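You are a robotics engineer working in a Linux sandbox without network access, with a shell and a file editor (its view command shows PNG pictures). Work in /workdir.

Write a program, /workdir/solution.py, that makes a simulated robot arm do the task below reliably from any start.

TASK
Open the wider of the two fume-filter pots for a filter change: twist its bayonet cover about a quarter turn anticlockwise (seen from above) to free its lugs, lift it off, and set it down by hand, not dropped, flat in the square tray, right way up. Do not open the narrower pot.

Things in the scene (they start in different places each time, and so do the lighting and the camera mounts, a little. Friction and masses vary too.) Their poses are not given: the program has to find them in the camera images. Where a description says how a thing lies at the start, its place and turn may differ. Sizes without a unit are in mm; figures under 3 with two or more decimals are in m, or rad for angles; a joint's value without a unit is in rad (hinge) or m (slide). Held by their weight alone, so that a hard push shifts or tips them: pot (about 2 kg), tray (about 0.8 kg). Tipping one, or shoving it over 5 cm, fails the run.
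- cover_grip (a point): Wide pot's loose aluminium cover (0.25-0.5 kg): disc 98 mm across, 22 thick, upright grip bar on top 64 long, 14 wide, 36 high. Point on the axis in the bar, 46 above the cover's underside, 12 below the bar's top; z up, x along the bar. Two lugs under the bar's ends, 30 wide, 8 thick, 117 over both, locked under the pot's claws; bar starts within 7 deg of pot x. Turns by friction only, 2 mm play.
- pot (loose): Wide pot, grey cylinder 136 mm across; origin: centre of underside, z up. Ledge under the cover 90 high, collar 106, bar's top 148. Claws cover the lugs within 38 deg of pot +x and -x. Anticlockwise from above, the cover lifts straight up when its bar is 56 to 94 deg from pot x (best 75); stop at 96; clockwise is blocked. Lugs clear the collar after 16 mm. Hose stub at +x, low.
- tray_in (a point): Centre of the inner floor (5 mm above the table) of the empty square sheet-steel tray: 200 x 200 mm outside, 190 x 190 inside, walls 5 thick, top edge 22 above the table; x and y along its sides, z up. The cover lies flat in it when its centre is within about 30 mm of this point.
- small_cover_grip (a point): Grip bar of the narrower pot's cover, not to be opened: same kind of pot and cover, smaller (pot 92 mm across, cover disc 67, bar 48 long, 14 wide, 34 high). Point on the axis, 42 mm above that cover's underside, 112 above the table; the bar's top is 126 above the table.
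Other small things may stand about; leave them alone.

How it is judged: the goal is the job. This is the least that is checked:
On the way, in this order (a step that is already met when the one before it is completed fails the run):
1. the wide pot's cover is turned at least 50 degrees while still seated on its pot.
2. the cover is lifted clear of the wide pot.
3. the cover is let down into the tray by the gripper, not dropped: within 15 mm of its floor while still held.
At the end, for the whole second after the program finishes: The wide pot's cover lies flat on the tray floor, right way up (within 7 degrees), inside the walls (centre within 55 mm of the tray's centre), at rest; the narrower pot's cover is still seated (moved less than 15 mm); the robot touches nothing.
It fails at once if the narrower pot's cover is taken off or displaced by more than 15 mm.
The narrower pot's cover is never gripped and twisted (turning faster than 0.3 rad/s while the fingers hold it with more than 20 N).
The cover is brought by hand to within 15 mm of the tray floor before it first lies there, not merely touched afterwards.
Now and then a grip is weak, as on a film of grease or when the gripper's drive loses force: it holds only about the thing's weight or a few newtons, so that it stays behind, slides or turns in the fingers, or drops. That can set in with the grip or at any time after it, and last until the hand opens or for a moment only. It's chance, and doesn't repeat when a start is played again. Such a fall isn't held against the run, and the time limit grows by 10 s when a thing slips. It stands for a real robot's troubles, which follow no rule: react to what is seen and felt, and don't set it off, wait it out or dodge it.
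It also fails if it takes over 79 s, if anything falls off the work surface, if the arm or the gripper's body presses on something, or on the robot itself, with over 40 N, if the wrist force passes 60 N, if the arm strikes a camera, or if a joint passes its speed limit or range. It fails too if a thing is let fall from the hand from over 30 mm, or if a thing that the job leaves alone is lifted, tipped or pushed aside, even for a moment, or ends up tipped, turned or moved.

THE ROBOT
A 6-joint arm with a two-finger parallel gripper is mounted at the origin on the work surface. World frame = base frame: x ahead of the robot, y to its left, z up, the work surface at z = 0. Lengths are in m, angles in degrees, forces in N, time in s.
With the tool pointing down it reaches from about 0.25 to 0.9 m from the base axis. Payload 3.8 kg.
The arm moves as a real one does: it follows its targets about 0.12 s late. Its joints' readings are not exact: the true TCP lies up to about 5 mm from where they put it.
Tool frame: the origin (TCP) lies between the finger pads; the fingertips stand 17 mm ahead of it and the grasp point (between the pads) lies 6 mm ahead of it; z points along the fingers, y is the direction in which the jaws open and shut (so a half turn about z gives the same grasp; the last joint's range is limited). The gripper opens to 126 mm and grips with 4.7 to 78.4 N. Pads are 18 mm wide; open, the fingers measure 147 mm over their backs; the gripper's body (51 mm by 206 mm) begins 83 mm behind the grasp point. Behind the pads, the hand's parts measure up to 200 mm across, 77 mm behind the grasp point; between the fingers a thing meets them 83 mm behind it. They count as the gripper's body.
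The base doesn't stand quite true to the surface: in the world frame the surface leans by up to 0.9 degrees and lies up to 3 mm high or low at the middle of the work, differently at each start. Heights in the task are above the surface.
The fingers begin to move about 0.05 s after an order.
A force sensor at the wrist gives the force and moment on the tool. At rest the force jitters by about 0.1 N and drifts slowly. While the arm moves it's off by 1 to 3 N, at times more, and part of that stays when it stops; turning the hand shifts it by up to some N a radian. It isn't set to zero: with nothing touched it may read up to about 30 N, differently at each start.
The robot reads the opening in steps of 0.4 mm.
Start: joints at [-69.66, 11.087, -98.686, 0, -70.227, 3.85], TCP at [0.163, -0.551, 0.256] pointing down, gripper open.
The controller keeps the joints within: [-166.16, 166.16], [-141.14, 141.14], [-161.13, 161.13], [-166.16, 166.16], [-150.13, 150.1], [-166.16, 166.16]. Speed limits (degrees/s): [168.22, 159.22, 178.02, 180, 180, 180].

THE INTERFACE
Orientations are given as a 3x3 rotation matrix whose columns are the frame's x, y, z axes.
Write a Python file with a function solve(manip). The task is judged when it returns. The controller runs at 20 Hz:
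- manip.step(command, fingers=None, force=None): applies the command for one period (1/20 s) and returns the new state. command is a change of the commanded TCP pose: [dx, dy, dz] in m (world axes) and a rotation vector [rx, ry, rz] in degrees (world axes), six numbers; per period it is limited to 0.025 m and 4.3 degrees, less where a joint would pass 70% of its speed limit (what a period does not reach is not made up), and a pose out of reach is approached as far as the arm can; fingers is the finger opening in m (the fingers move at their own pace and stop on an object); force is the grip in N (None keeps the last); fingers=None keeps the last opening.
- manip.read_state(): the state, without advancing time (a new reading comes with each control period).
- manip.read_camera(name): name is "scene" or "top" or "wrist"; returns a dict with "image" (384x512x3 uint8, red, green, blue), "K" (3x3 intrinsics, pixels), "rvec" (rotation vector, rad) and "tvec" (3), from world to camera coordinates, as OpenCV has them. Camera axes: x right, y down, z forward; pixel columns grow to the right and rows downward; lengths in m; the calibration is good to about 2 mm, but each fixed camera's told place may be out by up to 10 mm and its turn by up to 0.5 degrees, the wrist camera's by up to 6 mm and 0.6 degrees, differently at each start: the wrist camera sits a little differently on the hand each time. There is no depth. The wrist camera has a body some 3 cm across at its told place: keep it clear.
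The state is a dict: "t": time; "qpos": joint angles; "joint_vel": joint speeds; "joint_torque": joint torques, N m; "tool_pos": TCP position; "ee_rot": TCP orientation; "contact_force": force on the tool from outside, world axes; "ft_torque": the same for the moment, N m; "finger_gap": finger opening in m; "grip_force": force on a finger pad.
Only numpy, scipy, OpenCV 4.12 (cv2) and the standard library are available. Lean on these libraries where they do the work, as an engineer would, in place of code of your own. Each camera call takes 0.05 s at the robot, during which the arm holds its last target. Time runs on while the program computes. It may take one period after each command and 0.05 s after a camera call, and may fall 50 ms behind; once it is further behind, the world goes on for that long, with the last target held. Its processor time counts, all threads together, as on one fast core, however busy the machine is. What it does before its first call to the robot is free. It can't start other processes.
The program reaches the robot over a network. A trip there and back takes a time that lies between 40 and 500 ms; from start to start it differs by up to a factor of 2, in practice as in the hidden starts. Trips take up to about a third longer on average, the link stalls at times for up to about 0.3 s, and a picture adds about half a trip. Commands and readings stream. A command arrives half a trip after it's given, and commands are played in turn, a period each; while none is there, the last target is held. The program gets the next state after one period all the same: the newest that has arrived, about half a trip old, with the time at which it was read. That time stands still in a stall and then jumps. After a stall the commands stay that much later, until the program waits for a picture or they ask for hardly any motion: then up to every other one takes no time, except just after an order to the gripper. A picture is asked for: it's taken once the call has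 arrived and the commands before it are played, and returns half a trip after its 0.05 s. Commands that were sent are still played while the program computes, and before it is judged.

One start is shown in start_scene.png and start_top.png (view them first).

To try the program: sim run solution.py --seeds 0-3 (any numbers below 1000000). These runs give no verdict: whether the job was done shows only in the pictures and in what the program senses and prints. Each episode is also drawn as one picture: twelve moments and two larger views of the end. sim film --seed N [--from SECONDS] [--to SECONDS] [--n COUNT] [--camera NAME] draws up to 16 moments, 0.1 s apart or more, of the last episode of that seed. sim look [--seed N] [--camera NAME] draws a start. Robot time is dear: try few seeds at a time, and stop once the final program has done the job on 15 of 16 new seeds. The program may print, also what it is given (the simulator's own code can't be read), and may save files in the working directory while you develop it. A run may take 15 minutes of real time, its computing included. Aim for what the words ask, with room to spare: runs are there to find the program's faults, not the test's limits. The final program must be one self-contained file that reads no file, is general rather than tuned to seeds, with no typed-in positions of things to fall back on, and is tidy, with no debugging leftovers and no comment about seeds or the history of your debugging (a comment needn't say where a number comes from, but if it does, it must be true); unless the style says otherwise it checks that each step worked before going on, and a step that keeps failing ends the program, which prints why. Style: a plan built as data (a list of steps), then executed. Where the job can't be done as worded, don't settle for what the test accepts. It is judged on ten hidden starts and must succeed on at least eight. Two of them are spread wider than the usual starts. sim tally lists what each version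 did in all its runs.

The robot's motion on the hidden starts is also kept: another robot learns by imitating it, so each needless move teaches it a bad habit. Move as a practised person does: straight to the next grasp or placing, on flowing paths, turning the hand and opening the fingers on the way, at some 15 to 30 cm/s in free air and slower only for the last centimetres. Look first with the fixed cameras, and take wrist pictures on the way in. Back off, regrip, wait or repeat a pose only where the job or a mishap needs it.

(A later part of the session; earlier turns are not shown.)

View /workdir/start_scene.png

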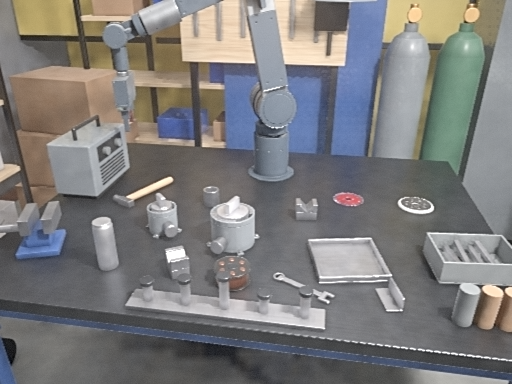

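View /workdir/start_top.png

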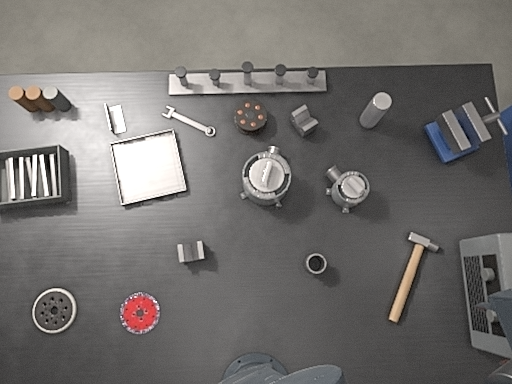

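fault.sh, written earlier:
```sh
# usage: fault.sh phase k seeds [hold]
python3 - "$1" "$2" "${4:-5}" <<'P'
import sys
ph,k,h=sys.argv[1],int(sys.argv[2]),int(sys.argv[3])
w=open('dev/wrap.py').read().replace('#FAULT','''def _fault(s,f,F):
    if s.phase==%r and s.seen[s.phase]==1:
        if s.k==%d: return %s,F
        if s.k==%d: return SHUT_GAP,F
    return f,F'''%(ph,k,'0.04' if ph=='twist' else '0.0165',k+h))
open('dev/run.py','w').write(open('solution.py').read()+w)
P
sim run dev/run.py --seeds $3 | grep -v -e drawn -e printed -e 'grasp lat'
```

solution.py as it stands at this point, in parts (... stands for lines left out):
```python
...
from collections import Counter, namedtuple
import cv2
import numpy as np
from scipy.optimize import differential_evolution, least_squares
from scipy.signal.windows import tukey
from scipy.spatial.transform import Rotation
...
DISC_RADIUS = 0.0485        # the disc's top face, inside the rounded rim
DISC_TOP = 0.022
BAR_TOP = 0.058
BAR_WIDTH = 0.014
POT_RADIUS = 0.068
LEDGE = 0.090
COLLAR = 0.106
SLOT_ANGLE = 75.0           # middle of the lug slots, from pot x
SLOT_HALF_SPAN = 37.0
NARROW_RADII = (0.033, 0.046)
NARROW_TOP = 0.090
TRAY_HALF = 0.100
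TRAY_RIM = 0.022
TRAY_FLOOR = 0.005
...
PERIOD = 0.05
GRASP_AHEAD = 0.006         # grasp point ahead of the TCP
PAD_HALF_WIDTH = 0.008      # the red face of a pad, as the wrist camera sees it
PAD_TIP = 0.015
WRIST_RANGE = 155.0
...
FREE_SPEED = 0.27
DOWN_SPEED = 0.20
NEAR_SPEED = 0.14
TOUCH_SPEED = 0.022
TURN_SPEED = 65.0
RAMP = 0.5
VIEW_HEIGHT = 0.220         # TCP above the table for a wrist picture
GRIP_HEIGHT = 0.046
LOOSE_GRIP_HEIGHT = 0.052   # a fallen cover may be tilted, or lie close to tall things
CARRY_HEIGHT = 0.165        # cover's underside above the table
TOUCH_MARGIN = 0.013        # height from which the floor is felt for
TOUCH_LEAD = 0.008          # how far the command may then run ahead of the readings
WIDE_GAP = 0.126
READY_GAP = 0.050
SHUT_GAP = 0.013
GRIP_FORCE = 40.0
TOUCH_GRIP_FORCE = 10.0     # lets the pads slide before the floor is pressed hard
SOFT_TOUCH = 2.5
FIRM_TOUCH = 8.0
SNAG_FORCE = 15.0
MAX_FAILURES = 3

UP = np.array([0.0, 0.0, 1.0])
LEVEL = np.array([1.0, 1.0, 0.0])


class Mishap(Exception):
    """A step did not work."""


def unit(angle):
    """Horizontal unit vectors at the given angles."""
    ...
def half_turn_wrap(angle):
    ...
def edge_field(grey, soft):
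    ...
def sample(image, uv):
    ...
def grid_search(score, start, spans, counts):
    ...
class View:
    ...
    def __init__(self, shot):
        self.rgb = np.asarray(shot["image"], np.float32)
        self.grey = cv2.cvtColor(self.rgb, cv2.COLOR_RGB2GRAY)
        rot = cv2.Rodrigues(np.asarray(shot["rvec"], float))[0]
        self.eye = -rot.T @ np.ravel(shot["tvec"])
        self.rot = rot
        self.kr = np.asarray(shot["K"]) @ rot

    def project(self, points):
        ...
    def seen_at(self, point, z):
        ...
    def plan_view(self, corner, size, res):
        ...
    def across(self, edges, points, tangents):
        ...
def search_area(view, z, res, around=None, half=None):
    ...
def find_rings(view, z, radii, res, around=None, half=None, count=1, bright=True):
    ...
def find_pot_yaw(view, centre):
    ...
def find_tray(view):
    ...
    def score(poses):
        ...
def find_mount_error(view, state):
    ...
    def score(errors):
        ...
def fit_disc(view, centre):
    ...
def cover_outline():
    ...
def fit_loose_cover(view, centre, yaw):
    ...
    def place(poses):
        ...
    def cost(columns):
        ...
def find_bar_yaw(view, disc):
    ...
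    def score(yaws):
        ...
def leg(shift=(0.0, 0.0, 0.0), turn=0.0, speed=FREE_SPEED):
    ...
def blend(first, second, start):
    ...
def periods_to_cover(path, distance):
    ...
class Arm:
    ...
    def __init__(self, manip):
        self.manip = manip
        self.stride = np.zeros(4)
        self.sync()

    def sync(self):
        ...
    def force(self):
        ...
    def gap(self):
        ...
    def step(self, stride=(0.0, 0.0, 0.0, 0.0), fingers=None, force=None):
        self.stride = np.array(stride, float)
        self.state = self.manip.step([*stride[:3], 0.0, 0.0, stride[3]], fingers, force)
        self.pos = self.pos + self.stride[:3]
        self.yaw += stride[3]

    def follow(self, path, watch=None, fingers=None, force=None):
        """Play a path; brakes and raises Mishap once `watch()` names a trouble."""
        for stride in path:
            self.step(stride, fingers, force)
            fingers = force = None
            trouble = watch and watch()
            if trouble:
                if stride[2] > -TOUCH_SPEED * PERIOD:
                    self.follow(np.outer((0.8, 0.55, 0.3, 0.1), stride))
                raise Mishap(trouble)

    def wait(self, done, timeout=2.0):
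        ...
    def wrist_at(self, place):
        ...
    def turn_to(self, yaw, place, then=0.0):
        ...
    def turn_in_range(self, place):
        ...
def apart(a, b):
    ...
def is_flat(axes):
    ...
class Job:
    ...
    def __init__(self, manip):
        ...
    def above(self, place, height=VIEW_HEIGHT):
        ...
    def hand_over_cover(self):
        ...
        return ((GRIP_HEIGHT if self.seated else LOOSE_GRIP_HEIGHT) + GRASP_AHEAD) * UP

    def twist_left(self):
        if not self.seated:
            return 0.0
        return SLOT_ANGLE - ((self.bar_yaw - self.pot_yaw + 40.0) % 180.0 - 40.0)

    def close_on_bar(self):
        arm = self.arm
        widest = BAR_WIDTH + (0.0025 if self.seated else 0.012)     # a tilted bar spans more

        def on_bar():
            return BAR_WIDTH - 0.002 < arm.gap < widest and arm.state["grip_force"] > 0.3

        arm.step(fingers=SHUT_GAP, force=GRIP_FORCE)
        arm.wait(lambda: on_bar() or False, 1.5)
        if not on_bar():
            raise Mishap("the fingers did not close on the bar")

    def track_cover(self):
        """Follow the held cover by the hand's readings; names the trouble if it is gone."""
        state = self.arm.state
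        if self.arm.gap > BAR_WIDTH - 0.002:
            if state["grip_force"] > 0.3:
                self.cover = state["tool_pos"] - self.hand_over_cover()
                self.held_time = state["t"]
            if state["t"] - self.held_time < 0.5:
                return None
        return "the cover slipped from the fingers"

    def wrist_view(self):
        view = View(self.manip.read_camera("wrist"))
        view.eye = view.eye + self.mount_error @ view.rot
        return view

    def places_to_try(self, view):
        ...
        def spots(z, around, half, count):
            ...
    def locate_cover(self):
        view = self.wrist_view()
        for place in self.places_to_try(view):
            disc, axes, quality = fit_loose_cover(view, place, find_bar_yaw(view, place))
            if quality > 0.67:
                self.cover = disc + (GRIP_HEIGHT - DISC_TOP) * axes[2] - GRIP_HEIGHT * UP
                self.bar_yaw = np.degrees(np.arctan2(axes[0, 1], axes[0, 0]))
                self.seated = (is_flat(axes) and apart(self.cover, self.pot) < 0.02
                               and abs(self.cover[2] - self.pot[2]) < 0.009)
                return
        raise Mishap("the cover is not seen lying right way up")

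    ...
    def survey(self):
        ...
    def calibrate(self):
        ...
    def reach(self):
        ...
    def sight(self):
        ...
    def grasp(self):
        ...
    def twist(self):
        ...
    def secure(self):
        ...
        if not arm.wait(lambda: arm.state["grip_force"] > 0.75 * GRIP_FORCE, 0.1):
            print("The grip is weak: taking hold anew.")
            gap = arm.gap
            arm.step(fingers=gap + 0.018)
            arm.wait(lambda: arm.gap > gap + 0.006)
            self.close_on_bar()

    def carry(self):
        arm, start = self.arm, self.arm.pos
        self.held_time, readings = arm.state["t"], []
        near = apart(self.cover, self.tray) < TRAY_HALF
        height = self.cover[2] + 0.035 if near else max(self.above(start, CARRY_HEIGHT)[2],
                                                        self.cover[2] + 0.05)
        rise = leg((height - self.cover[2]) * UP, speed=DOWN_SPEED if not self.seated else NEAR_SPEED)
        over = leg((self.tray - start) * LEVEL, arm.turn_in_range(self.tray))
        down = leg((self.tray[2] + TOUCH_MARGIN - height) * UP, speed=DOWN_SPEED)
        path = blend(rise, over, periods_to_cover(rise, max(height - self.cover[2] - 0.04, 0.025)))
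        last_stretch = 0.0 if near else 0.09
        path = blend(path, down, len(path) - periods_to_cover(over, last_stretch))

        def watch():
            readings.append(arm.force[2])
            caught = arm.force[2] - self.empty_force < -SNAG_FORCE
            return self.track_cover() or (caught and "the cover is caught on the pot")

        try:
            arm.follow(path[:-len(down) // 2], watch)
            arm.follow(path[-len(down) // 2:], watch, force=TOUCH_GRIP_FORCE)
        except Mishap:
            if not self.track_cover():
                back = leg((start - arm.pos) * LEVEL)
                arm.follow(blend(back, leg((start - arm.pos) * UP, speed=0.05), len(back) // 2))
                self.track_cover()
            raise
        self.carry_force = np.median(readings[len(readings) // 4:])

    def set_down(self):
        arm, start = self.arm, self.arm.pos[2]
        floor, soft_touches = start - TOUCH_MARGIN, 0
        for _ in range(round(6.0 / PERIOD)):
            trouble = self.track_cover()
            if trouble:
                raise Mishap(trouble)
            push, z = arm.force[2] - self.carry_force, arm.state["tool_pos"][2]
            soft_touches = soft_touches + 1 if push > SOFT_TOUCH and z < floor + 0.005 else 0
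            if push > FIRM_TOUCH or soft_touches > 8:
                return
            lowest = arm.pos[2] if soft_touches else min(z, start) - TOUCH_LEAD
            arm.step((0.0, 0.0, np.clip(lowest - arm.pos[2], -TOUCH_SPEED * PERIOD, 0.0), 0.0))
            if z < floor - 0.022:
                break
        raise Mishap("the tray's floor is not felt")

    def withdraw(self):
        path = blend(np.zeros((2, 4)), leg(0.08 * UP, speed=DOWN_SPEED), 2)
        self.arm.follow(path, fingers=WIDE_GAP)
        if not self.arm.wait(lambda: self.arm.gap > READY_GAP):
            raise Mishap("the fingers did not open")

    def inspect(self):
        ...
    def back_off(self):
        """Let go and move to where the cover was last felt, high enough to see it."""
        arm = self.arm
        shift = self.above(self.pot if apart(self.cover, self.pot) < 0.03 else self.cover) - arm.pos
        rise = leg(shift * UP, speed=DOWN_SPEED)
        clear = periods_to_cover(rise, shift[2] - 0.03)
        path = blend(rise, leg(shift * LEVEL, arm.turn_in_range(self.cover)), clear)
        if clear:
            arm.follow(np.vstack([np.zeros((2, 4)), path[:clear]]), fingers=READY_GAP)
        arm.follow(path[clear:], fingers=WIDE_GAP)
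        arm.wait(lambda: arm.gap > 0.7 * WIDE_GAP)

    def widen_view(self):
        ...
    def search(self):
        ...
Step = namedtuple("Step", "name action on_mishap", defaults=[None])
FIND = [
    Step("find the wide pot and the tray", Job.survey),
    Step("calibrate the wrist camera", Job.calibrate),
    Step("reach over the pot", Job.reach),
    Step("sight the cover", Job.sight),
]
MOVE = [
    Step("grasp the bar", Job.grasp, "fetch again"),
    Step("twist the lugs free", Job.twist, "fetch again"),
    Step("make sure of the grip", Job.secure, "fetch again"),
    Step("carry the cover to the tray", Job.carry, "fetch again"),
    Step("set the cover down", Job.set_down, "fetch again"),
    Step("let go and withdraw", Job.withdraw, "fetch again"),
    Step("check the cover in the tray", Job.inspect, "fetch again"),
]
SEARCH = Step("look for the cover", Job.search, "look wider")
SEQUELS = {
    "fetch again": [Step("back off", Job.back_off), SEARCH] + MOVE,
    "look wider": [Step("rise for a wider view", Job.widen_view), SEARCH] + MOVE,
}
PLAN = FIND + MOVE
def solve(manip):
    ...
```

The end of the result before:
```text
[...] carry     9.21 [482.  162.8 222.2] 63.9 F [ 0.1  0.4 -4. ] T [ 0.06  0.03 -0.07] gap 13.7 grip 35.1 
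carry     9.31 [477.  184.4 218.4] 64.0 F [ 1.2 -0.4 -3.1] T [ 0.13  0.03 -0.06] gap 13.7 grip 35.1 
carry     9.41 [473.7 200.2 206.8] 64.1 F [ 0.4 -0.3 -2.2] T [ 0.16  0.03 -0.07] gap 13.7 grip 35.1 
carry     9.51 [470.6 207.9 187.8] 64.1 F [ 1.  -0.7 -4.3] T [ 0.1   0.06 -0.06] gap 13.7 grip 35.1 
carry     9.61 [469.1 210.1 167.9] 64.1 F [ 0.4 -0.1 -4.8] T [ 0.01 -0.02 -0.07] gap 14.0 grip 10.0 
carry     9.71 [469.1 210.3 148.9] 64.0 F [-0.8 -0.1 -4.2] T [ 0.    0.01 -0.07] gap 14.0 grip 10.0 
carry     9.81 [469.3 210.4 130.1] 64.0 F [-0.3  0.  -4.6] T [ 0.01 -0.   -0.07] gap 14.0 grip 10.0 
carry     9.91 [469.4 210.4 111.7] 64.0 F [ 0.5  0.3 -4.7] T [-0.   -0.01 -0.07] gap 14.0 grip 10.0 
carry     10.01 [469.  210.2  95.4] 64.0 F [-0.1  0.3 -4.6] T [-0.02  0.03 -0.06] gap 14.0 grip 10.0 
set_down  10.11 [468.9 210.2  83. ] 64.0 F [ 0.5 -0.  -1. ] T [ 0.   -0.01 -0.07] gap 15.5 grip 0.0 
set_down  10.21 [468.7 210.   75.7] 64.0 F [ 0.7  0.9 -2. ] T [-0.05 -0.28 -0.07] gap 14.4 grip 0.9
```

```bash
cd /workdir; python3 - <<'E'
exec(open('dev/ed.py').read())
rep("GRIP_FORCE = 40.0\n","TOUCH_GAP = 0.0132          # should the cover drop out, the pads can slide over its bar again\nGRIP_FORCE = 40.0\n")
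rep("watch, force=TOUCH_GRIP_FORCE)","watch, TOUCH_GAP, TOUCH_GRIP_FORCE)")
between("        if self.arm.gap > BAR_WIDTH - 0.002:","    def wrist_view",'''        if state["grip_force"] > 0.3:
            self.cover = state["tool_pos"] - self.hand_over_cover()
            self.held_time = state["t"]
        elif self.arm.gap < BAR_WIDTH - 0.0005 or state["t"] - self.held_time > 0.5:
            return "the cover slipped from the fingers"
        return None

''')
rep('''        if state["grip_force"] > 0.3:
            self.cover =''','''        if self.gripping():
            self.cover =''')
rep('''    def close_on_bar(self):''','''    def gripping(self):
        return self.arm.state["grip_force"] > 0.3 and self.arm.gap > BAR_WIDTH - 0.002

    def close_on_bar(self):''')
rep('''return BAR_WIDTH - 0.002 < arm.gap < widest and arm.state["grip_force"] > 0.3''','''return self.gripping() and arm.gap < widest''')
rep("quality > 0.67","quality > 0.65")
rep("MAX_FAILURES = 3","MAX_FAILURES = 4")
rep('''        rot = cv2.Rodrigues(np.asarray(shot["rvec"], float))[0]
        self.eye = -rot.T @ np.ravel(shot["tvec"])
        self.rot = rot
        self.kr = np.asarray(shot["K"]) @ rot
''','''        self.rot = cv2.Rodrigues(np.asarray(shot["rvec"], float))[0]
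        self.eye = -self.rot.T @ np.ravel(shot["tvec"])
        self.kr = np.asarray(shot["K"]) @ self.rot
''')
rep("        self.stride = np.zeros(4)\n","")
rep('''        self.stride = np.array(stride, float)
''','')
rep("self.pos + self.stride[:3]","self.pos + stride[:3]")
between("    def carry(self):","    def set_down",'''    def carry_path(self):
        """Up, across and down to just above the tray's floor; also the index of mid-descent."""
        arm, low = self.arm, self.cover[2]
        in_tray = apart(self.cover, self.tray) < TRAY_HALF
        lift = 0.035 if in_tray else max(self.above(self.cover, CARRY_HEIGHT)[2] - low, 0.05)
        rise = leg(lift * UP, speed=NEAR_SPEED if self.seated else DOWN_SPEED)
        over = leg((self.tray - arm.pos) * LEVEL, arm.turn_in_range(self.tray))
        down = leg((self.tray[2] + TOUCH_MARGIN - low - lift) * UP, speed=DOWN_SPEED)
        path = blend(rise, over, periods_to_cover(rise, max(lift - 0.04, 0.025)))
        path = blend(path, down, len(path) - (0 if in_tray else periods_to_cover(over, 0.09)))
        return path, len(path) - len(down) // 2

    def carry(self):
        arm, start, readings = self.arm, self.arm.pos, []
        path, middle = self.carry_path()
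        self.held_time = arm.state["t"]

        def watch():
            readings.append(arm.force[2])
            caught = arm.force[2] - self.empty_force < -SNAG_FORCE
            return self.track_cover() or (caught and "the cover is caught on the pot")

        try:
            arm.follow(path[:middle], watch)
            arm.follow(path[middle:], watch, TOUCH_GAP, TOUCH_GRIP_FORCE)
        except Mishap:
            if self.gripping():     # put it back before the fingers open
                back = leg((start - arm.pos) * LEVEL)
                arm.follow(blend(back, leg((start - arm.pos) * UP, speed=0.05), len(back) // 2))
                self.track_cover()
            raise
        self.carry_force = np.median(readings[len(readings) // 4:])

''')
rep('''    def set_down(self):
''','''    def set_down(self):
        """Creep down until the floor pushes back firmly, or softly for a while at its height."""
''')
rep('''        path = blend(np.zeros((2, 4)), leg(0.08 * UP, speed=DOWN_SPEED), 2)
        self.arm.follow(path, fingers=WIDE_GAP)''','''        self.arm.follow(np.vstack([LET_GO, leg(0.08 * UP, speed=DOWN_SPEED)]), fingers=WIDE_GAP)''')
rep("np.vstack([np.zeros((2, 4)), path[:clear]])","np.vstack([LET_GO, path[:clear]])")
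rep("LEVEL = np.array([1.0, 1.0, 0.0])\n","LEVEL = np.array([1.0, 1.0, 0.0])\nLET_GO = np.zeros((2, 4))   # the hand stands still while the pads leave the bar\n")
rep('''                if stride[2] > -TOUCH_SPEED * PERIOD:
''','''                if stride[2] > -TOUCH_SPEED * PERIOD:       # a descent stops at once
''')
save()
E
for k in 49 51; do bash dev/fault.sh carry $k 25-25 2; done; bash dev/fault.sh carry 44 27-27 2;  bash dev/fault.sh carry 47 27-27 2; cat solution.py | sed -n '1,85p;300,700p'; awk 'length>104' solution.py
```

```text
seed 25: stopped at 10.12 s: the force at the wrist passed 60 N (10.12 s, 0.22 s of it while the program computed)
  peaks (forces smoothed over 0.04 s; joint_speed as a share of its limit): {'wrist_N': 67.52, 'joint_speed': 0.34}
1 run
seed 25: ran (12.88 s, 0.18 s of it while the program computed)
  peaks (forces smoothed over 0.04 s; joint_speed as a share of its limit): {'wrist_N': 18.15, 'joint_speed': 0.34}
    The cover lies in the tray.
    survey@0.0 calibrate@0.3 reach@0.7 sight@3.5 grasp@3.9 twist@5.4 carry@7.1 set_down@9.8 withdraw@10.0 inspect@11.0
       log 0.467_0.209 {'mount_error': [0.0051, -0.0024, -0.0011], 'pot': [0.5348, -0.0468, 0.0915], 'pot_yaw': 169.0, 'cover': [0.468, 0.2095, 0.0226], 'bar_yaw': 171.8333, 'seated': True}
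1 run
seed 27: ran (20.92 s, 0.47 s of it while the program computed)
  peaks (forces smoothed over 0.04 s; joint_speed as a share of its limit): {'wrist_N': 21.85, 'joint_speed': 0.35}
    Could not set the cover down: the cover slipped from the fingers.
    The cover lies in the tray.
    survey@0.0 calibrate@0.5 reach@0.9 sight@4.6 grasp@5.0 twist@6.6 carry@8.2 set_down@10.8 back_off@10.9 search@12.4 grasp@13.1 carry@15.3 set_down@16.8 withdraw@17.9 inspect@18.9
       log 0.600_-0.007 {'mount_error': [-0.0031, 0.001, -0.0018], 'pot': [0.5177, 0.2108, 0.0929], 'pot_yaw': 166.0, 'cover': [0.5998, -0.0077, 0.0073], 'bar_yaw': 59.9078, 'seated': False}
1 run
seed 27: stopped at 11.01 s: the force at the wrist passed 60 N (11.01 s, 0.12 s of it while the program computed)
  peaks (forces smoothed over 0.04 s; joint_speed as a share of its limit): {'wrist_N': 63.22, 'joint_speed': 0.35}
1 run
"""Twist the bayonet cover off the wide filter pot and set it down in the tray.

The job is the list of steps PLAN at the end of this file. A step that does not
work raises Mishap, and the work goes on with the steps that it names for that.
Lengths are in m, angles in degrees, forces in N, times in s.
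"""
from collections import Counter, namedtuple

import cv2
import numpy as np
from scipy.optimize import differential_evolution, least_squares
from scipy.signal.windows import tukey
from scipy.spatial.transform import Rotation

cv2.setNumThreads(1)

# The things. Heights on the cover are above its underside.
DISC_RADIUS = 0.0485        # the disc's top face, inside the rounded rim
DISC_TOP = 0.022
BAR_TOP = 0.058
BAR_WIDTH = 0.014
POT_RADIUS = 0.068
LEDGE = 0.090
COLLAR = 0.106
SLOT_ANGLE = 75.0           # middle of the lug slots, from pot x
SLOT_HALF_SPAN = 37.0
NARROW_RADII = (0.033, 0.046)
NARROW_TOP = 0.090
TRAY_HALF = 0.100
TRAY_RIM = 0.022
TRAY_FLOOR = 0.005

# The robot.
PERIOD = 0.05
GRASP_AHEAD = 0.006         # grasp point ahead of the TCP
PAD_HALF_WIDTH = 0.008      # the red face of a pad, as the wrist camera sees it
PAD_TIP = 0.015
WRIST_RANGE = 155.0

# The motion.
FREE_SPEED = 0.27
DOWN_SPEED = 0.20
NEAR_SPEED = 0.14
TOUCH_SPEED = 0.022
TURN_SPEED = 65.0
RAMP = 0.5
VIEW_HEIGHT = 0.220         # TCP above the table for a wrist picture
GRIP_HEIGHT = 0.046
LOOSE_GRIP_HEIGHT = 0.052   # a fallen cover may be tilted, or lie close to tall things
CARRY_HEIGHT = 0.165        # cover's underside above the table
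TOUCH_MARGIN = 0.013        # height from which the floor is felt for
TOUCH_LEAD = 0.008          # how far the command may then run ahead of the readings
WIDE_GAP = 0.126
READY_GAP = 0.050
SHUT_GAP = 0.010
TOUCH_GAP = 0.0132          # should the cover drop out, the pads can slide over its bar again
GRIP_FORCE = 40.0
TOUCH_GRIP_FORCE = 10.0     # lets the pads slide before the floor is pressed hard
SOFT_TOUCH = 2.5
FIRM_TOUCH = 8.0
SNAG_FORCE = 15.0
MAX_FAILURES = 4

UP = np.array([0.0, 0.0, 1.0])
LEVEL = np.array([1.0, 1.0, 0.0])
LET_GO = np.zeros((2, 4))   # the hand stands still while the pads leave the bar


class Mishap(Exception):
    """A step did not work."""


def unit(angle):
    """Horizontal unit vectors at the given angles."""
    a = np.radians(angle)
    return np.stack([np.cos(a), np.sin(a), np.zeros_like(a)], -1)


def half_turn_wrap(angle):
    return (angle + 90.0) % 180.0 - 90.0


# ---------------------------------------------------------------- vision

def edge_field(grey, soft):
    edges = edge_field(view.grey, 6.0)
    top = disc + (BAR_TOP - DISC_TOP) * UP
    along = np.linspace(-0.028, 0.028, 20)[:, None]
    beside = np.arange(-0.012, 0.0121, 0.0006)[:, None, None]

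    def score(yaws):
        yaw = yaws[:, :, None]
        lines = view.across(edges, top + along * unit(yaw) + beside * unit(yaw + 90), unit(yaw))
        return (lines.mean(2) ** 2).mean(1)

    yaws = np.arange(0.0, 180.0, 2.0)[:, None]
    yaw, _ = grid_search(score, yaws[score(yaws).argmax()], [2.0], [7])
    return float(yaw[0])


# ---------------------------------------------------------------- motion

def leg(shift=(0.0, 0.0, 0.0), turn=0.0, speed=FREE_SPEED):
    """One smooth stroke, as rows of (dx, dy, dz, dyaw) per period."""
    cruise = max(np.linalg.norm(shift) / speed, abs(turn) / TURN_SPEED)
    duration = cruise + RAMP if cruise > RAMP else 2 * np.sqrt(cruise * RAMP)
    n = max(int(np.ceil(duration / PERIOD)), 3)
    pace = tukey(n + 2, min(1.0, 2 * RAMP / (n * PERIOD)))[1:-1]
    return np.outer(pace / pace.sum(), np.append(shift, turn))


def blend(first, second, start):
    """Two strokes as one; the second sets in at period `start` of the first."""
    start = max(start, 0)
    path = np.zeros((max(len(first), start + len(second)), 4))
    path[:len(first)] += first
    path[start:start + len(second)] += second
    return path


def periods_to_cover(path, distance):
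    return int(np.searchsorted(np.cumsum(np.linalg.norm(path[:, :3], axis=1)), distance))


class Arm:
    """The robot with its hand pointing down; keeps track of the commanded pose."""

    def __init__(self, manip):
        self.manip = manip
        self.sync()

    def sync(self):
        """Take the pose that the arm rests in as the commanded one."""
        self.state = self.manip.read_state()
        self.pos = np.array(self.state["tool_pos"], float)
        self.yaw = float(self.state["qpos"][0] - self.state["qpos"][5])

    @property
    def force(self):
        return np.array(self.state["contact_force"], float)

    @property
    def gap(self):
        return self.state["finger_gap"]

    def step(self, stride=(0.0, 0.0, 0.0, 0.0), fingers=None, force=None):
        self.state = self.manip.step([*stride[:3], 0.0, 0.0, stride[3]], fingers, force)
        self.pos = self.pos + stride[:3]
        self.yaw += stride[3]

    def follow(self, path, watch=None, fingers=None, force=None):
        """Play a path; brakes and raises Mishap once `watch()` names a trouble."""
        for stride in path:
            self.step(stride, fingers, force)
            fingers = force = None
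            trouble = watch and watch()
            if trouble:
                if stride[2] > -TOUCH_SPEED * PERIOD:       # a descent stops at once
                    self.follow(np.outer((0.8, 0.55, 0.3, 0.1), stride))
                raise Mishap(trouble)

    def wait(self, done, timeout=2.0):
        """Hold still until `done()`; tells whether that came in time."""
        for _ in range(round(timeout / PERIOD)):
            if done():
                return True
            self.step()
        return done()

    def wrist_at(self, place):
        """The last joint's angle with the hand, turned as it is now, at `place`."""
        return np.degrees(np.arctan2(place[1], place[0])) - self.yaw

    def turn_to(self, yaw, place, then=0.0):
        """Least turn that aligns the jaws with `yaw` at `place` and leaves room to turn `then`."""
        turns = half_turn_wrap(yaw - self.yaw) + np.array([0.0, -180.0, 180.0])
        wrist = self.wrist_at(place) - turns
        excess = np.maximum(np.maximum(np.abs(wrist), np.abs(wrist - then)) - WRIST_RANGE, 0)
        return turns[np.argmin(100 * excess + np.abs(turns))]

    def turn_in_range(self, place):
        """Least turn that keeps the last joint within its range at `place`."""
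        wrist = self.wrist_at(place)
        return wrist - np.clip(wrist, -WRIST_RANGE, WRIST_RANGE)


# ---------------------------------------------------------------- the steps

def apart(a, b):
    """Level distance between two places."""
    return float(np.hypot(a[0] - b[0], a[1] - b[1]))


def is_flat(axes):
    return axes[2, 2] > np.cos(np.radians(7.0))


class Job:
    """What is known of the scene, and the steps that work on it."""

    def __init__(self, manip):
        self.manip = manip
        self.arm = Arm(manip)
        self.overview = None                # the top camera's picture of the start
        self.mount_error = None
        self.pot = self.pot_yaw = None      # centre of the seated cover's underside; pot x
        self.tray = None                    # centre of the tray's floor
        self.cover = self.bar_yaw = None    # centre of the cover's underside; its bar
        self.seated = True
        self.held_time = None               # when the bar was last felt between the pads
        self.empty_force = None             # upward force reading with the hand empty
        self.carry_force = None             # and with the cover hanging free

    # Helpers.

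    def above(self, place, height=VIEW_HEIGHT):
        return np.array([place[0], place[1], self.pot[2] - LEDGE + height])

    def hand_over_cover(self):
        """From the cover's underside to the TCP that grips it."""
        return ((GRIP_HEIGHT if self.seated else LOOSE_GRIP_HEIGHT) + GRASP_AHEAD) * UP

    def twist_left(self):
        if not self.seated:
            return 0.0
        return SLOT_ANGLE - ((self.bar_yaw - self.pot_yaw + 40.0) % 180.0 - 40.0)

    def gripping(self):
        return self.arm.state["grip_force"] > 0.3 and self.arm.gap > BAR_WIDTH - 0.002

    def close_on_bar(self):
        arm = self.arm
        widest = BAR_WIDTH + (0.0025 if self.seated else 0.012)     # a tilted bar spans more

        def on_bar():
            return self.gripping() and arm.gap < widest

        arm.step(fingers=SHUT_GAP, force=GRIP_FORCE)
        arm.wait(lambda: on_bar() or arm.gap < SHUT_GAP + 0.001, 1.5)
        if not on_bar():
            raise Mishap("the fingers did not close on the bar")

    def track_cover(self):
        """Follow the held cover by the hand's readings; names the trouble if it is gone."""
        state = self.arm.state
        if self.gripping():
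            self.cover = state["tool_pos"] - self.hand_over_cover()
            self.held_time = state["t"]
        elif self.arm.gap < BAR_WIDTH - 0.0005 or state["t"] - self.held_time > 0.5:
            return "the cover slipped from the fingers"
        return None

    def wrist_view(self):
        view = View(self.manip.read_camera("wrist"))
        view.eye = view.eye + self.mount_error @ view.rot
        return view

    def places_to_try(self, view):
        """Round things of the disc's size, on the pot or at table level, but no look-alikes."""
        def spots(z, around, half, count):
            found = find_rings(view, z, (DISC_RADIUS,), 0.002, around, half, count, bright=False)
            return [centre for centre, quality in found if quality > 0.35]

        look_alikes = [centre for centre, quality
                       in find_rings(self.overview, NARROW_TOP, NARROW_RADII, 0.0025, count=3)
                       if quality > 0.4 and apart(centre, self.tray) > TRAY_HALF] + [self.pot]
        low = spots(self.tray[2] + DISC_TOP, self.arm.pos, 0.32, 6)
        return spots(self.pot[2] + DISC_TOP + 0.004, self.pot, 0.07, 1) + [
            centre for centre in low
            if all(apart(view.seen_at(centre, other[2]), other) > 0.04 for other in look_alikes)]

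    def locate_cover(self):
        view = self.wrist_view()
        for place in self.places_to_try(view):
            disc, axes, quality = fit_loose_cover(view, place, find_bar_yaw(view, place))
            if quality > 0.65:
                self.cover = disc + (GRIP_HEIGHT - DISC_TOP) * axes[2] - GRIP_HEIGHT * UP
                self.bar_yaw = np.degrees(np.arctan2(axes[0, 1], axes[0, 0]))
                self.seated = (is_flat(axes) and apart(self.cover, self.pot) < 0.02
                               and abs(self.cover[2] - self.pot[2]) < 0.009)
                return
        raise Mishap("the cover is not seen lying right way up")

    # Steps.

    def survey(self):
        view = self.overview = View(self.manip.read_camera("top"))
        (disc, quality), = find_rings(view, LEDGE + DISC_TOP, (DISC_RADIUS, POT_RADIUS), 0.0025)
        if quality < 0.5:
            raise Mishap("the wide pot is not seen")
        rim, quality = find_tray(view)
        if quality < 0.5:
            raise Mishap("the tray is not seen")
        self.pot = self.cover = disc - DISC_TOP * UP
        self.pot_yaw = self.bar_yaw = find_pot_yaw(view, disc)
        self.tray = rim + (TRAY_FLOOR - TRAY_RIM) * UP

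    def calibrate(self):
        view = View(self.manip.read_camera("wrist"))
        self.arm.sync()
        self.mount_error, quality = find_mount_error(view, self.arm.state)
        if quality < 0.8:
            raise Mishap("the finger pads are not seen")

    def reach(self):
        arm, goal = self.arm, self.above(self.cover)
        arm.follow(leg(goal - arm.pos, arm.turn_to(self.bar_yaw, goal, self.twist_left())))

    def sight(self):
        view = self.wrist_view()
        (disc, _), = find_rings(view, LEDGE + DISC_TOP, (DISC_RADIUS, POT_RADIUS), 0.0015,
                                self.pot, 0.12)
        disc, rim = fit_disc(view, disc)
        if rim < 0.4 or abs(disc[2] - LEDGE - DISC_TOP) > 0.02:
            raise Mishap("the cover is not seen on the pot")
        self.pot_yaw = find_pot_yaw(view, disc)
        yaw = find_bar_yaw(view, disc)
        self.bar_yaw = yaw if abs(half_turn_wrap(yaw - self.pot_yaw)) < 15 else self.pot_yaw
        self.cover = disc - DISC_TOP * UP
        self.tray = self.tray + self.cover - self.pot   # the top camera errs alike on both
        self.pot = self.cover

    def grasp(self):
        arm = self.arm
        self.empty_force = arm.force[2]
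        shift = self.cover + self.hand_over_cover() - arm.pos
        align = leg(shift * LEVEL, arm.turn_to(self.bar_yaw, self.cover, self.twist_left()), NEAR_SPEED)
        down = leg(shift * UP, speed=NEAR_SPEED)
        path = blend(align, down, len(align) - periods_to_cover(down, -shift[2] - 0.03))
        arm.follow(path, lambda: arm.force[2] - self.empty_force > SNAG_FORCE
                   and "the fingers met something", fingers=READY_GAP)
        self.close_on_bar()

    def twist(self):
        turn = self.twist_left()
        if abs(turn) > 8:
            self.arm.follow(leg(turn=turn), lambda: abs(self.arm.gap - BAR_WIDTH) > 0.003
                            and "the cover does not turn with the hand")

    def secure(self):
        """Take hold anew if the grip has gone weak."""
        arm = self.arm
        if not arm.wait(lambda: arm.state["grip_force"] > 0.75 * GRIP_FORCE, 0.1):
            print("The grip is weak: taking hold anew.")
            gap = arm.gap
            arm.step(fingers=gap + 0.018)
            arm.wait(lambda: arm.gap > gap + 0.006)
            self.close_on_bar()

    def carry_path(self):
        """Up, across and down to just above the tray's floor; also the index of mid-descent."""
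        arm, low = self.arm, self.cover[2]
        in_tray = apart(self.cover, self.tray) < TRAY_HALF
        lift = 0.035 if in_tray else max(self.above(self.cover, CARRY_HEIGHT)[2] - low, 0.05)
        rise = leg(lift * UP, speed=NEAR_SPEED if self.seated else DOWN_SPEED)
        over = leg((self.tray - arm.pos) * LEVEL, arm.turn_in_range(self.tray))
        down = leg((self.tray[2] + TOUCH_MARGIN - low - lift) * UP, speed=DOWN_SPEED)
        path = blend(rise, over, periods_to_cover(rise, max(lift - 0.04, 0.025)))
        path = blend(path, down, len(path) - (0 if in_tray else periods_to_cover(over, 0.09)))
        return path, len(path) - len(down) // 2

    def carry(self):
        arm, start, readings = self.arm, self.arm.pos, []
        path, middle = self.carry_path()
        self.held_time = arm.state["t"]

        def watch():
            readings.append(arm.force[2])
            caught = arm.force[2] - self.empty_force < -SNAG_FORCE
            return self.track_cover() or (caught and "the cover is caught on the pot")

        try:
            arm.follow(path[:middle], watch)
            arm.follow(path[middle:], watch, TOUCH_GAP, TOUCH_GRIP_FORCE)
        except Mishap:
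            if self.gripping():     # put it back before the fingers open
                back = leg((start - arm.pos) * LEVEL)
                arm.follow(blend(back, leg((start - arm.pos) * UP, speed=0.05), len(back) // 2))
                self.track_cover()
            raise
        self.carry_force = np.median(readings[len(readings) // 4:])

    def set_down(self):
        """Creep down until the floor pushes back firmly, or softly for a while at its height."""
        arm, start = self.arm, self.arm.pos[2]
        floor, soft_touches = start - TOUCH_MARGIN, 0
        for _ in range(round(6.0 / PERIOD)):
            trouble = self.track_cover()
            if trouble:
                raise Mishap(trouble)
            push, z = arm.force[2] - self.carry_force, arm.state["tool_pos"][2]
            soft_touches = soft_touches + 1 if push > SOFT_TOUCH and z < floor + 0.005 else 0
            if push > FIRM_TOUCH or soft_touches > 8:
                return
            lowest = arm.pos[2] if soft_touches else min(z, start) - TOUCH_LEAD
            arm.step((0.0, 0.0, np.clip(lowest - arm.pos[2], -TOUCH_SPEED * PERIOD, 0.0), 0.0))
            if z < floor - 0.022:
                break
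        raise Mishap("the tray's floor is not felt")

    def withdraw(self):
        self.arm.follow(np.vstack([LET_GO, leg(0.08 * UP, speed=DOWN_SPEED)]), fingers=WIDE_GAP)
        if not self.arm.wait(lambda: self.arm.gap > READY_GAP):
            raise Mishap("the fingers did not open")

    def inspect(self):
        view = self.wrist_view()
        (disc, _), = find_rings(view, self.tray[2] + DISC_TOP, (DISC_RADIUS,), 0.002,
                                self.tray, 0.12, bright=False)
        disc, axes, quality = fit_loose_cover(view, disc, self.arm.yaw)
        if quality < 0.55 or apart(disc, self.tray) > 0.03 or not is_flat(axes):
            raise Mishap("the cover is not seen lying flat in the middle of the tray")

    def back_off(self):
        """Let go and move to where the cover was last felt, high enough to see it."""
        arm = self.arm
        shift = self.above(self.pot if apart(self.cover, self.pot) < 0.03 else self.cover) - arm.pos
        rise = leg(shift * UP, speed=DOWN_SPEED)
        clear = periods_to_cover(rise, shift[2] - 0.03)
        path = blend(rise, leg(shift * LEVEL, arm.turn_in_range(self.cover)), clear)
        if clear:
            arm.follow(np.vstack([LET_GO, path[:clear]]), fingers=READY_GAP)
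        arm.follow(path[clear:], fingers=WIDE_GAP)
        arm.wait(lambda: arm.gap > 0.7 * WIDE_GAP)

    def widen_view(self):
        shift = self.above(self.arm.pos, VIEW_HEIGHT + 0.13) - self.arm.pos
        self.arm.follow(leg(shift))

    def search(self):
        self.locate_cover()
        if np.linalg.norm(self.above(self.cover) - self.arm.pos) > 0.07:
            self.reach()
            self.locate_cover()


# ---------------------------------------------------------------- the plan

# After a mishap the work goes on with SEQUELS[step.on_mishap], or, without one, with the same step.
Step = namedtuple("Step", "name action on_mishap", defaults=[None])

FIND = [
    Step("find the wide pot and the tray", Job.survey),
    Step("calibrate the wrist camera", Job.calibrate),
    Step("reach over the pot", Job.reach),
    Step("sight the cover", Job.sight),
]
MOVE = [
    Step("grasp the bar", Job.grasp, "fetch again"),
    Step("twist the lugs free", Job.twist, "fetch again"),
    Step("make sure of the grip", Job.secure, "fetch again"),
    Step("carry the cover to the tray", Job.carry, "fetch again"),
    Step("set the cover down", Job.set_down, "fetch again"),
    Step("let go and withdraw", Job.withdraw, "fetch again"),
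    Step("check the cover in the tray", Job.inspect, "fetch again"),
]
SEARCH = Step("look for the cover", Job.search, "look wider")
SEQUELS = {
    "fetch again": [Step("back off", Job.back_off), SEARCH] + MOVE,
    "look wider": [Step("rise for a wider view", Job.widen_view), SEARCH] + MOVE,
}
PLAN = FIND + MOVE


def solve(manip):
    job, failures, steps = Job(manip), Counter(), list(PLAN)
    while steps:
        step = steps[0]
        try:
            step.action(job)
            steps.pop(0)
        except Mishap as mishap:
            failures[step.name] += 1
            print(f"Could not {step.name}: {mishap}.")
            if failures[step.name] >= MAX_FAILURES:
                print(f"Giving up: that step failed {MAX_FAILURES} times.")
                return
            if step.on_mishap:
                steps = list(SEQUELS[step.on_mishap])
    print("The cover lies in the tray.")
```

```bash
cd /workdir; sim run solution.py --seeds 1000-1007; sim run solution.py --seeds 1008-1015
```

```text
seed 1000: ran (14.47 s, 0.12 s of it while the program computed)
  peaks (forces smoothed over 0.04 s; joint_speed as a share of its limit): {'wrist_N': 18.03, 'joint_speed': 0.34}
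  printed:
    The cover lies in the tray.
seed 1001: ran (14.28 s, 0.23 s of it while the program computed)
  peaks (forces smoothed over 0.04 s; joint_speed as a share of its limit): {'wrist_N': 19.55, 'joint_speed': 0.38}
  printed:
    The cover lies in the tray.
seed 1002: ran (14.58 s, 0.28 s of it while the program computed)
  peaks (forces smoothed over 0.04 s; joint_speed as a share of its limit): {'wrist_N': 20.66, 'joint_speed': 0.35}
  printed:
    The cover lies in the tray.
seed 1003: ran (15.86 s, 0.17 s of it while the program computed)
  peaks (forces smoothed over 0.04 s; joint_speed as a share of its limit): {'wrist_N': 22.61, 'joint_speed': 0.34}
  printed:
    The cover lies in the tray.
seed 1004: ran (14.54 s, 0.29 s of it while the program computed)
  peaks (forces smoothed over 0.04 s; joint_speed as a share of its limit): {'wrist_N': 19.81, 'joint_speed': 0.35}
  printed:
    The cover lies in the tray.
seed 1005: ran (14.15 s, 0.33 s of it while the program computed)
  peaks (forces smoothed over 0.04 s; joint_speed as a share of its limit): {'wrist_N': 20.42, 'joint_speed': 0.34}
  printed:
    The cover lies in the tray.
seed 1006: ran (16.2 s, 0.39 s of it while the program computed)
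  peaks (forces smoothed over 0.04 s; joint_speed as a share of its limit): {'wrist_N': 18.82, 'joint_speed': 0.35}
  printed:
    The cover lies in the tray.
seed 1007: ran (16.14 s, 0.34 s of it while the program computed)
  peaks (forces smoothed over 0.04 s; joint_speed as a share of its limit): {'wrist_N': 22.11, 'joint_speed': 0.34}
  printed:
    The cover lies in the tray.
seed 1000 drawn, picture: /workdir/pics/film_93_1000.png
seed 1001 drawn, picture: /workdir/pics/film_93_1001.png
seed 1002 drawn, picture: /workdir/pics/film_93_1002.png
seed 1003 drawn, picture: /workdir/pics/film_93_1003.png
seed 1004 drawn, picture: /workdir/pics/film_93_1004.png
seed 1005 drawn, picture: /workdir/pics/film_93_1005.png
seed 1006 drawn, picture: /workdir/pics/film_93_1006.png
seed 1007 drawn, picture: /workdir/pics/film_93_1007.png
8 run
seed 1008: ran (16.33 s, 0.17 s of it while the program computed)
  peaks (forces smoothed over 0.04 s; joint_speed as a share of its limit): {'wrist_N': 18.79, 'joint_speed': 0.35}
  printed:
    The cover lies in the tray.
seed 1009: ran (14.12 s, 0.3 s of it while the program computed)
  peaks (forces smoothed over 0.04 s; joint_speed as a share of its limit): {'wrist_N': 21.76, 'joint_speed': 0.35}
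  printed:
    The cover lies in the tray.
seed 1010: ran (14.78 s, 0.2 s of it while the program computed)
  peaks (forces smoothed over 0.04 s; joint_speed as a share of its limit): {'wrist_N': 21.12, 'joint_speed': 0.34}
  printed:
    The cover lies in the tray.
seed 1011: ran (16.43 s, 0.27 s of it while the program computed)
  peaks (forces smoothed over 0.04 s; joint_speed as a share of its limit): {'wrist_N': 19.38, 'joint_speed': 0.34}
  printed:
    The cover lies in the tray.
seed 1012: ran (16.37 s, 0.3 s of it while the program computed)
  peaks (forces smoothed over 0.04 s; joint_speed as a share of its limit): {'wrist_N': 21.75, 'joint_speed': 0.35}
  printed:
    The cover lies in the tray.
seed 1013: ran (14.74 s, 0.36 s of it while the program computed)
  peaks (forces smoothed over 0.04 s; joint_speed as a share of its limit): {'wrist_N': 20.33, 'joint_speed': 0.34}
  printed:
    The cover lies in the tray.
seed 1014: ran (15.92 s, 0.34 s of it while the program computed)
  peaks (forces smoothed over 0.04 s; joint_speed as a share of its limit): {'wrist_N': 19.49, 'joint_speed': 0.35}
  printed:
    The cover lies in the tray.
seed 1015: ran (12.85 s, 0.36 s of it while the program computed)
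  peaks (forces smoothed over 0.04 s; joint_speed as a share of its limit): {'wrist_N': 19.09, 'joint_speed': 0.34}
  printed:
    The cover lies in the tray.
seed 1008 drawn, picture: /workdir/pics/film_101_1008.png
seed 1009 drawn, picture: /workdir/pics/film_101_1009.png
seed 1010 drawn, picture: /workdir/pics/film_101_1010.png
seed 1011 drawn, picture: /workdir/pics/film_101_1011.png
seed 1012 drawn, picture: /workdir/pics/film_101_1012.png
seed 1013 drawn, picture: /workdir/pics/film_101_1013.png
seed 1014 drawn, picture: /workdir/pics/film_101_1014.png
seed 1015 drawn, picture: /workdir/pics/film_101_1015.png
8 run
```

```bash
cd /workdir; python3 -c "
import cv2,glob,numpy as np
F=sorted(glob.glob('pics/film_*_10[01][0-9].png'),key=lambda f:f[-8:])
a=[cv2.resize(cv2.imread(f)[675:],(660,248),interpolation=cv2.INTER_AREA) for f in F];print(len(a))
a+=[a[0]*0]*2
cv2.imwrite('dev/m.png',np.vstack([np.hstack(a[i:i+3]) for i in range(0,18,3)]))"; sim tally | tail -8
```

View /workdir/dev/m.png

View /workdir/pics/film_101_1011.png

```text
16
version 30, dev/run.py: 1 runs, on seeds 25; peak wrist force 66 N, highest fall 30 mm, largest shift of a thing to be left alone 0 mm
version 31, dev/run.py: 1 runs, on seeds 25; peak wrist force 18 N, highest fall 17 mm, largest shift of a thing to be left alone 0 mm
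version 32, dev/run.py: 1 runs, on seeds 25; peak wrist force 18 N, highest fall 21 mm, largest shift of a thing to be left alone 0 mm
version 33, dev/run.py: 1 runs, on seeds 25; peak wrist force 68 N, highest fall 30 mm, largest shift of a thing to be left alone 0 mm
version 34, dev/run.py: 1 runs, on seeds 25; peak wrist force 18 N, highest fall 21 mm, largest shift of a thing to be left alone 0 mm
version 35, dev/run.py: 1 runs, on seeds 27; peak wrist force 22 N, highest fall 46 mm, largest shift of a thing to be left alone 0 mm
version 36, dev/run.py: 1 runs, on seeds 27; peak wrist force 63 N, highest fall 24 mm, largest shift of a thing to be left alone 0 mm
version 37, solution.py as it stands: 16 runs, on seeds 1000-1015; peak wrist force 23 N, highest fall 0 mm, largest shift of a thing to be left alone 0 mm
```

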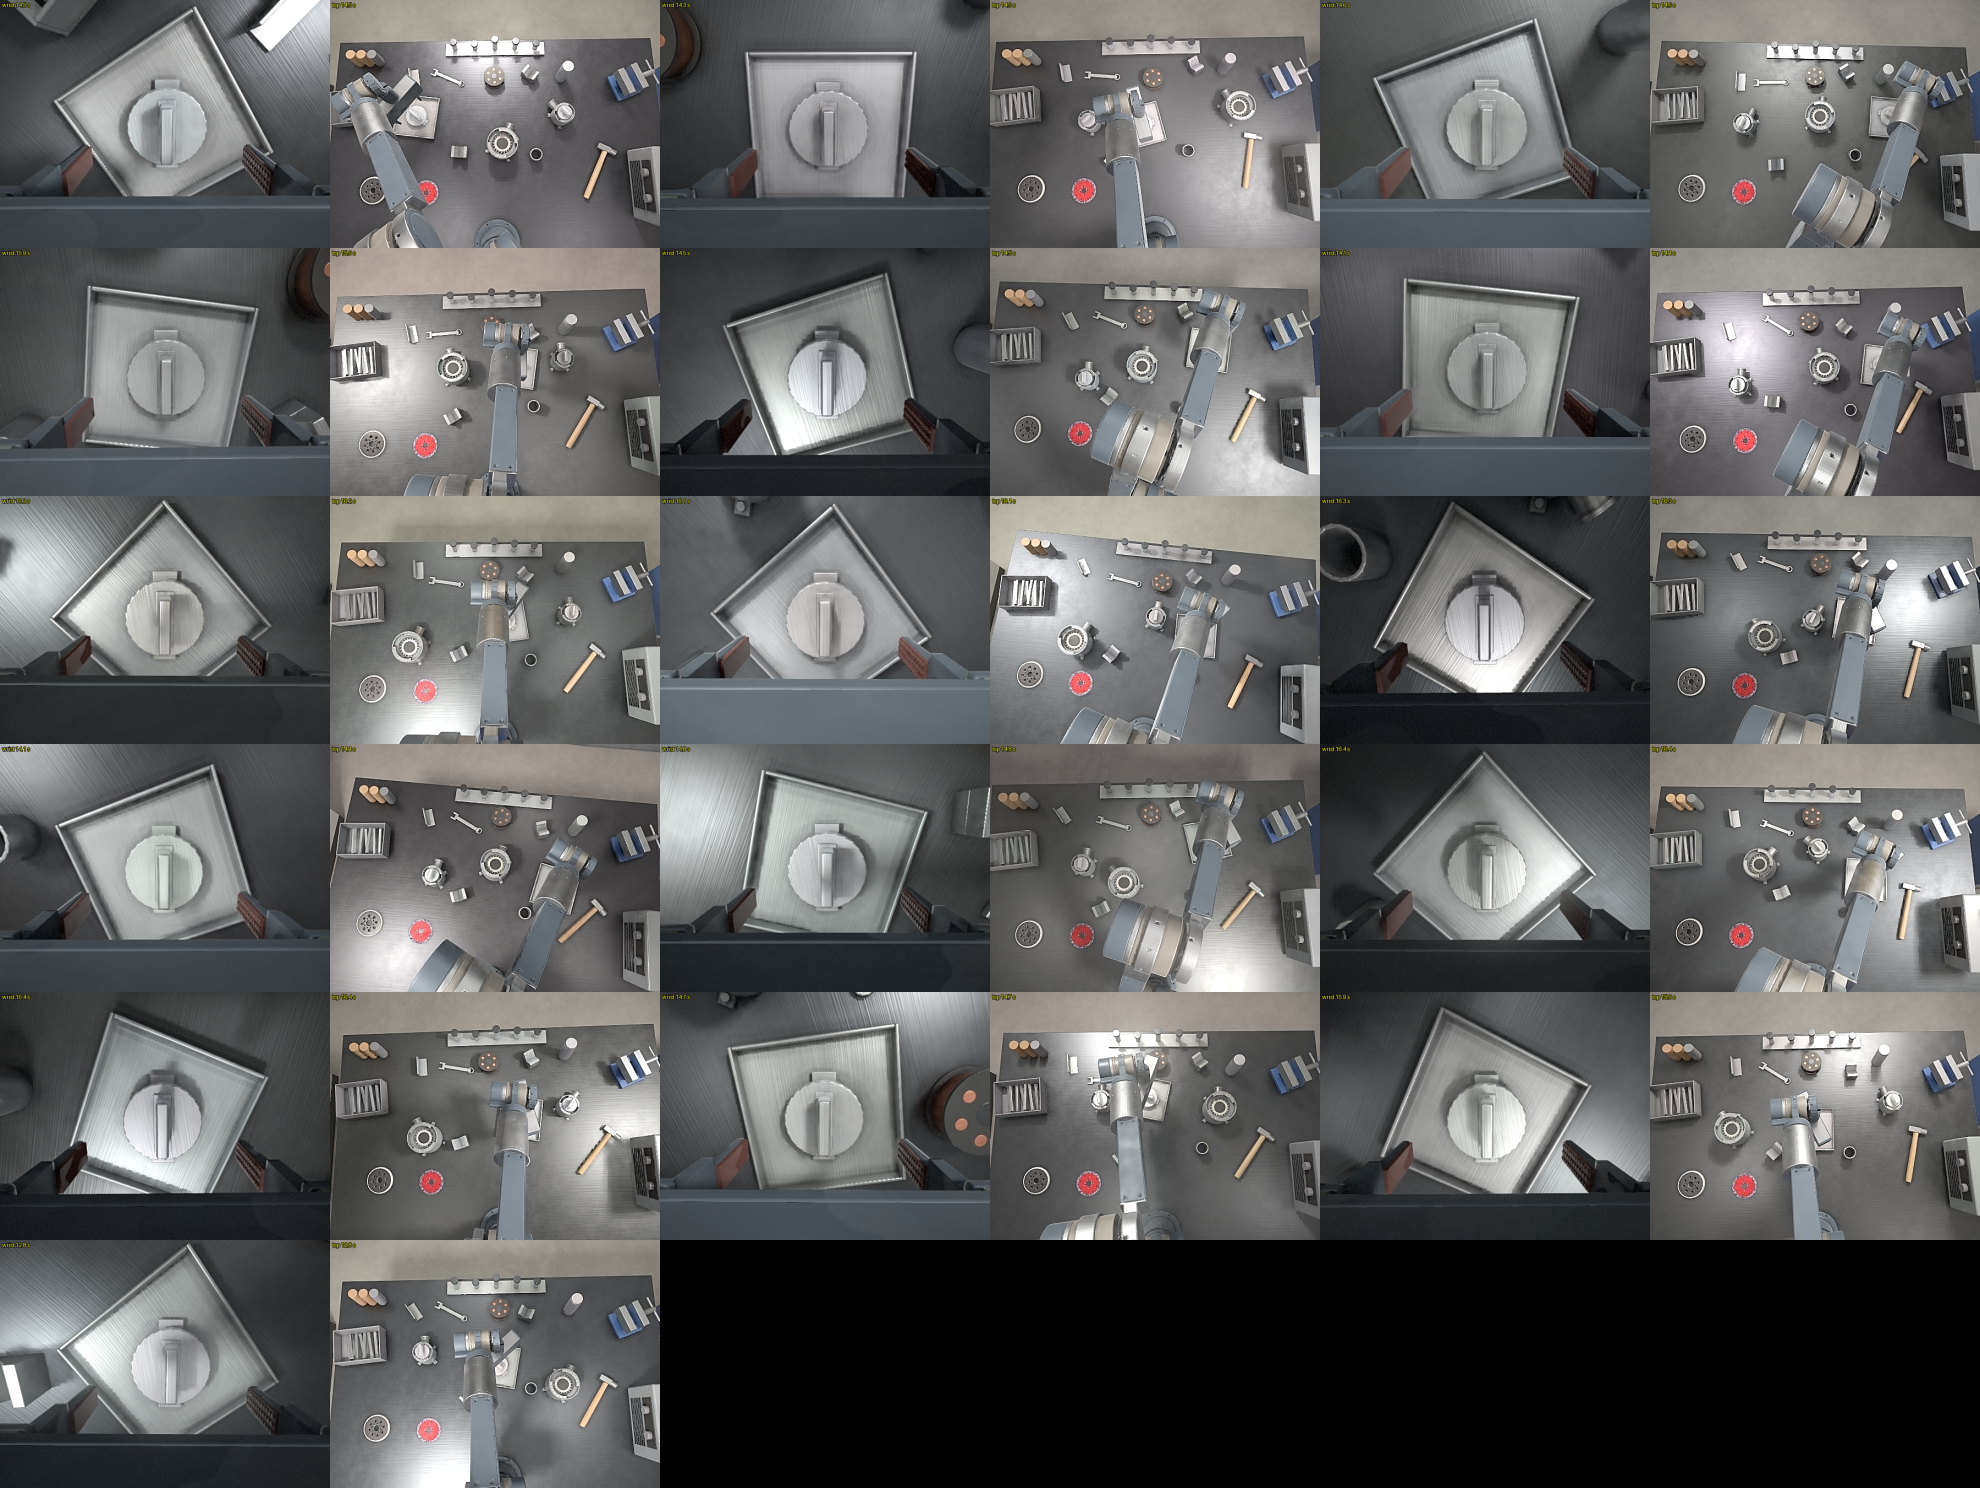

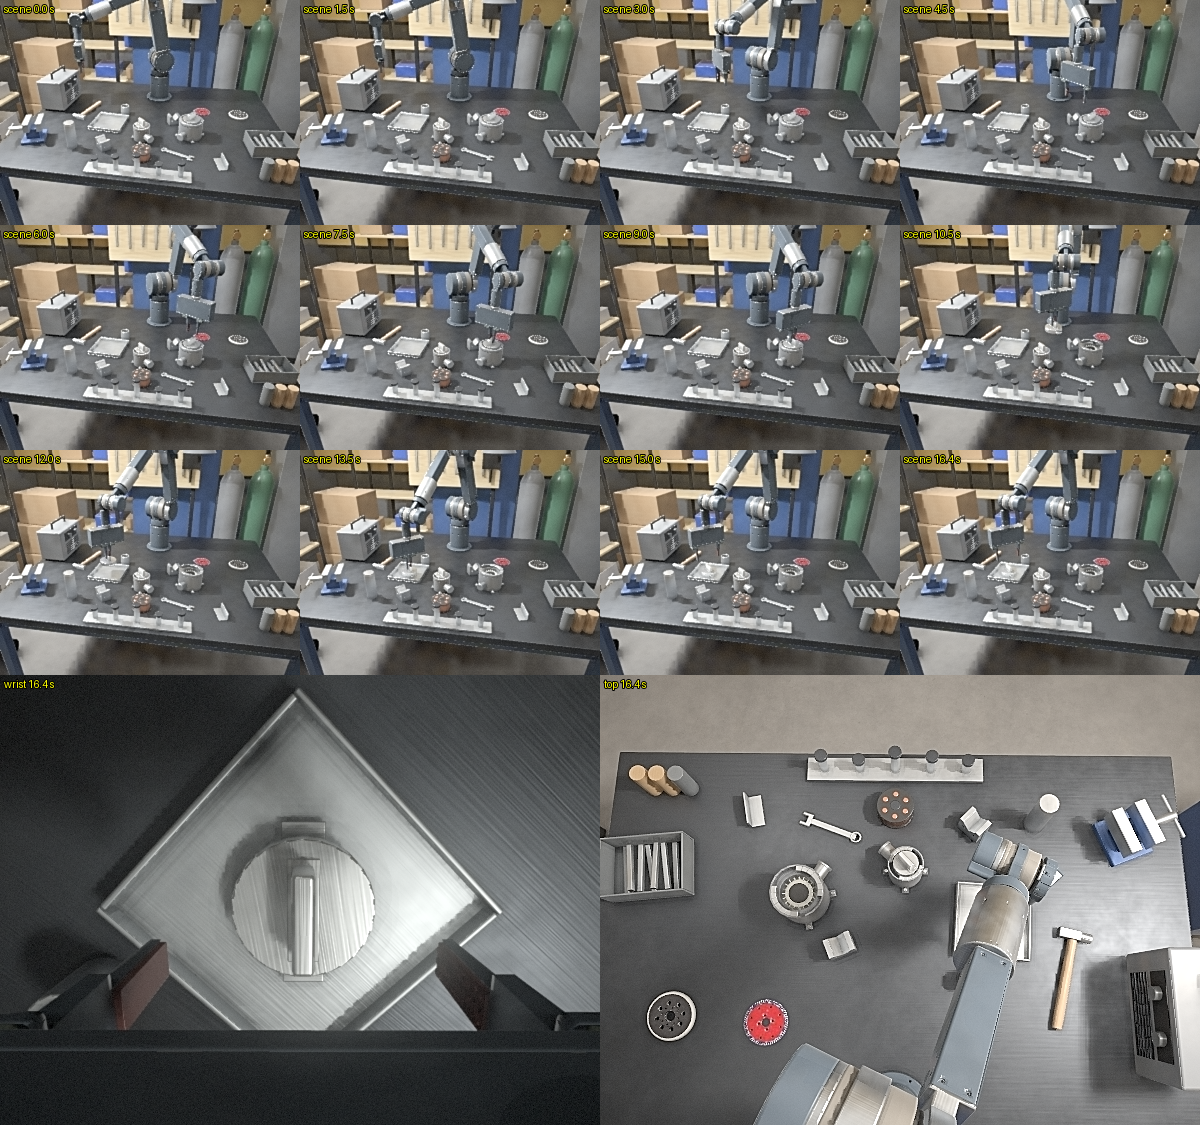

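```bash
cd /workdir; sim tally | grep -v 'alone 0 mm'; grep -n -i -E 'seed|debug|open\(|pickle' solution.py
```

```text
versions 1-25: 74 runs
```

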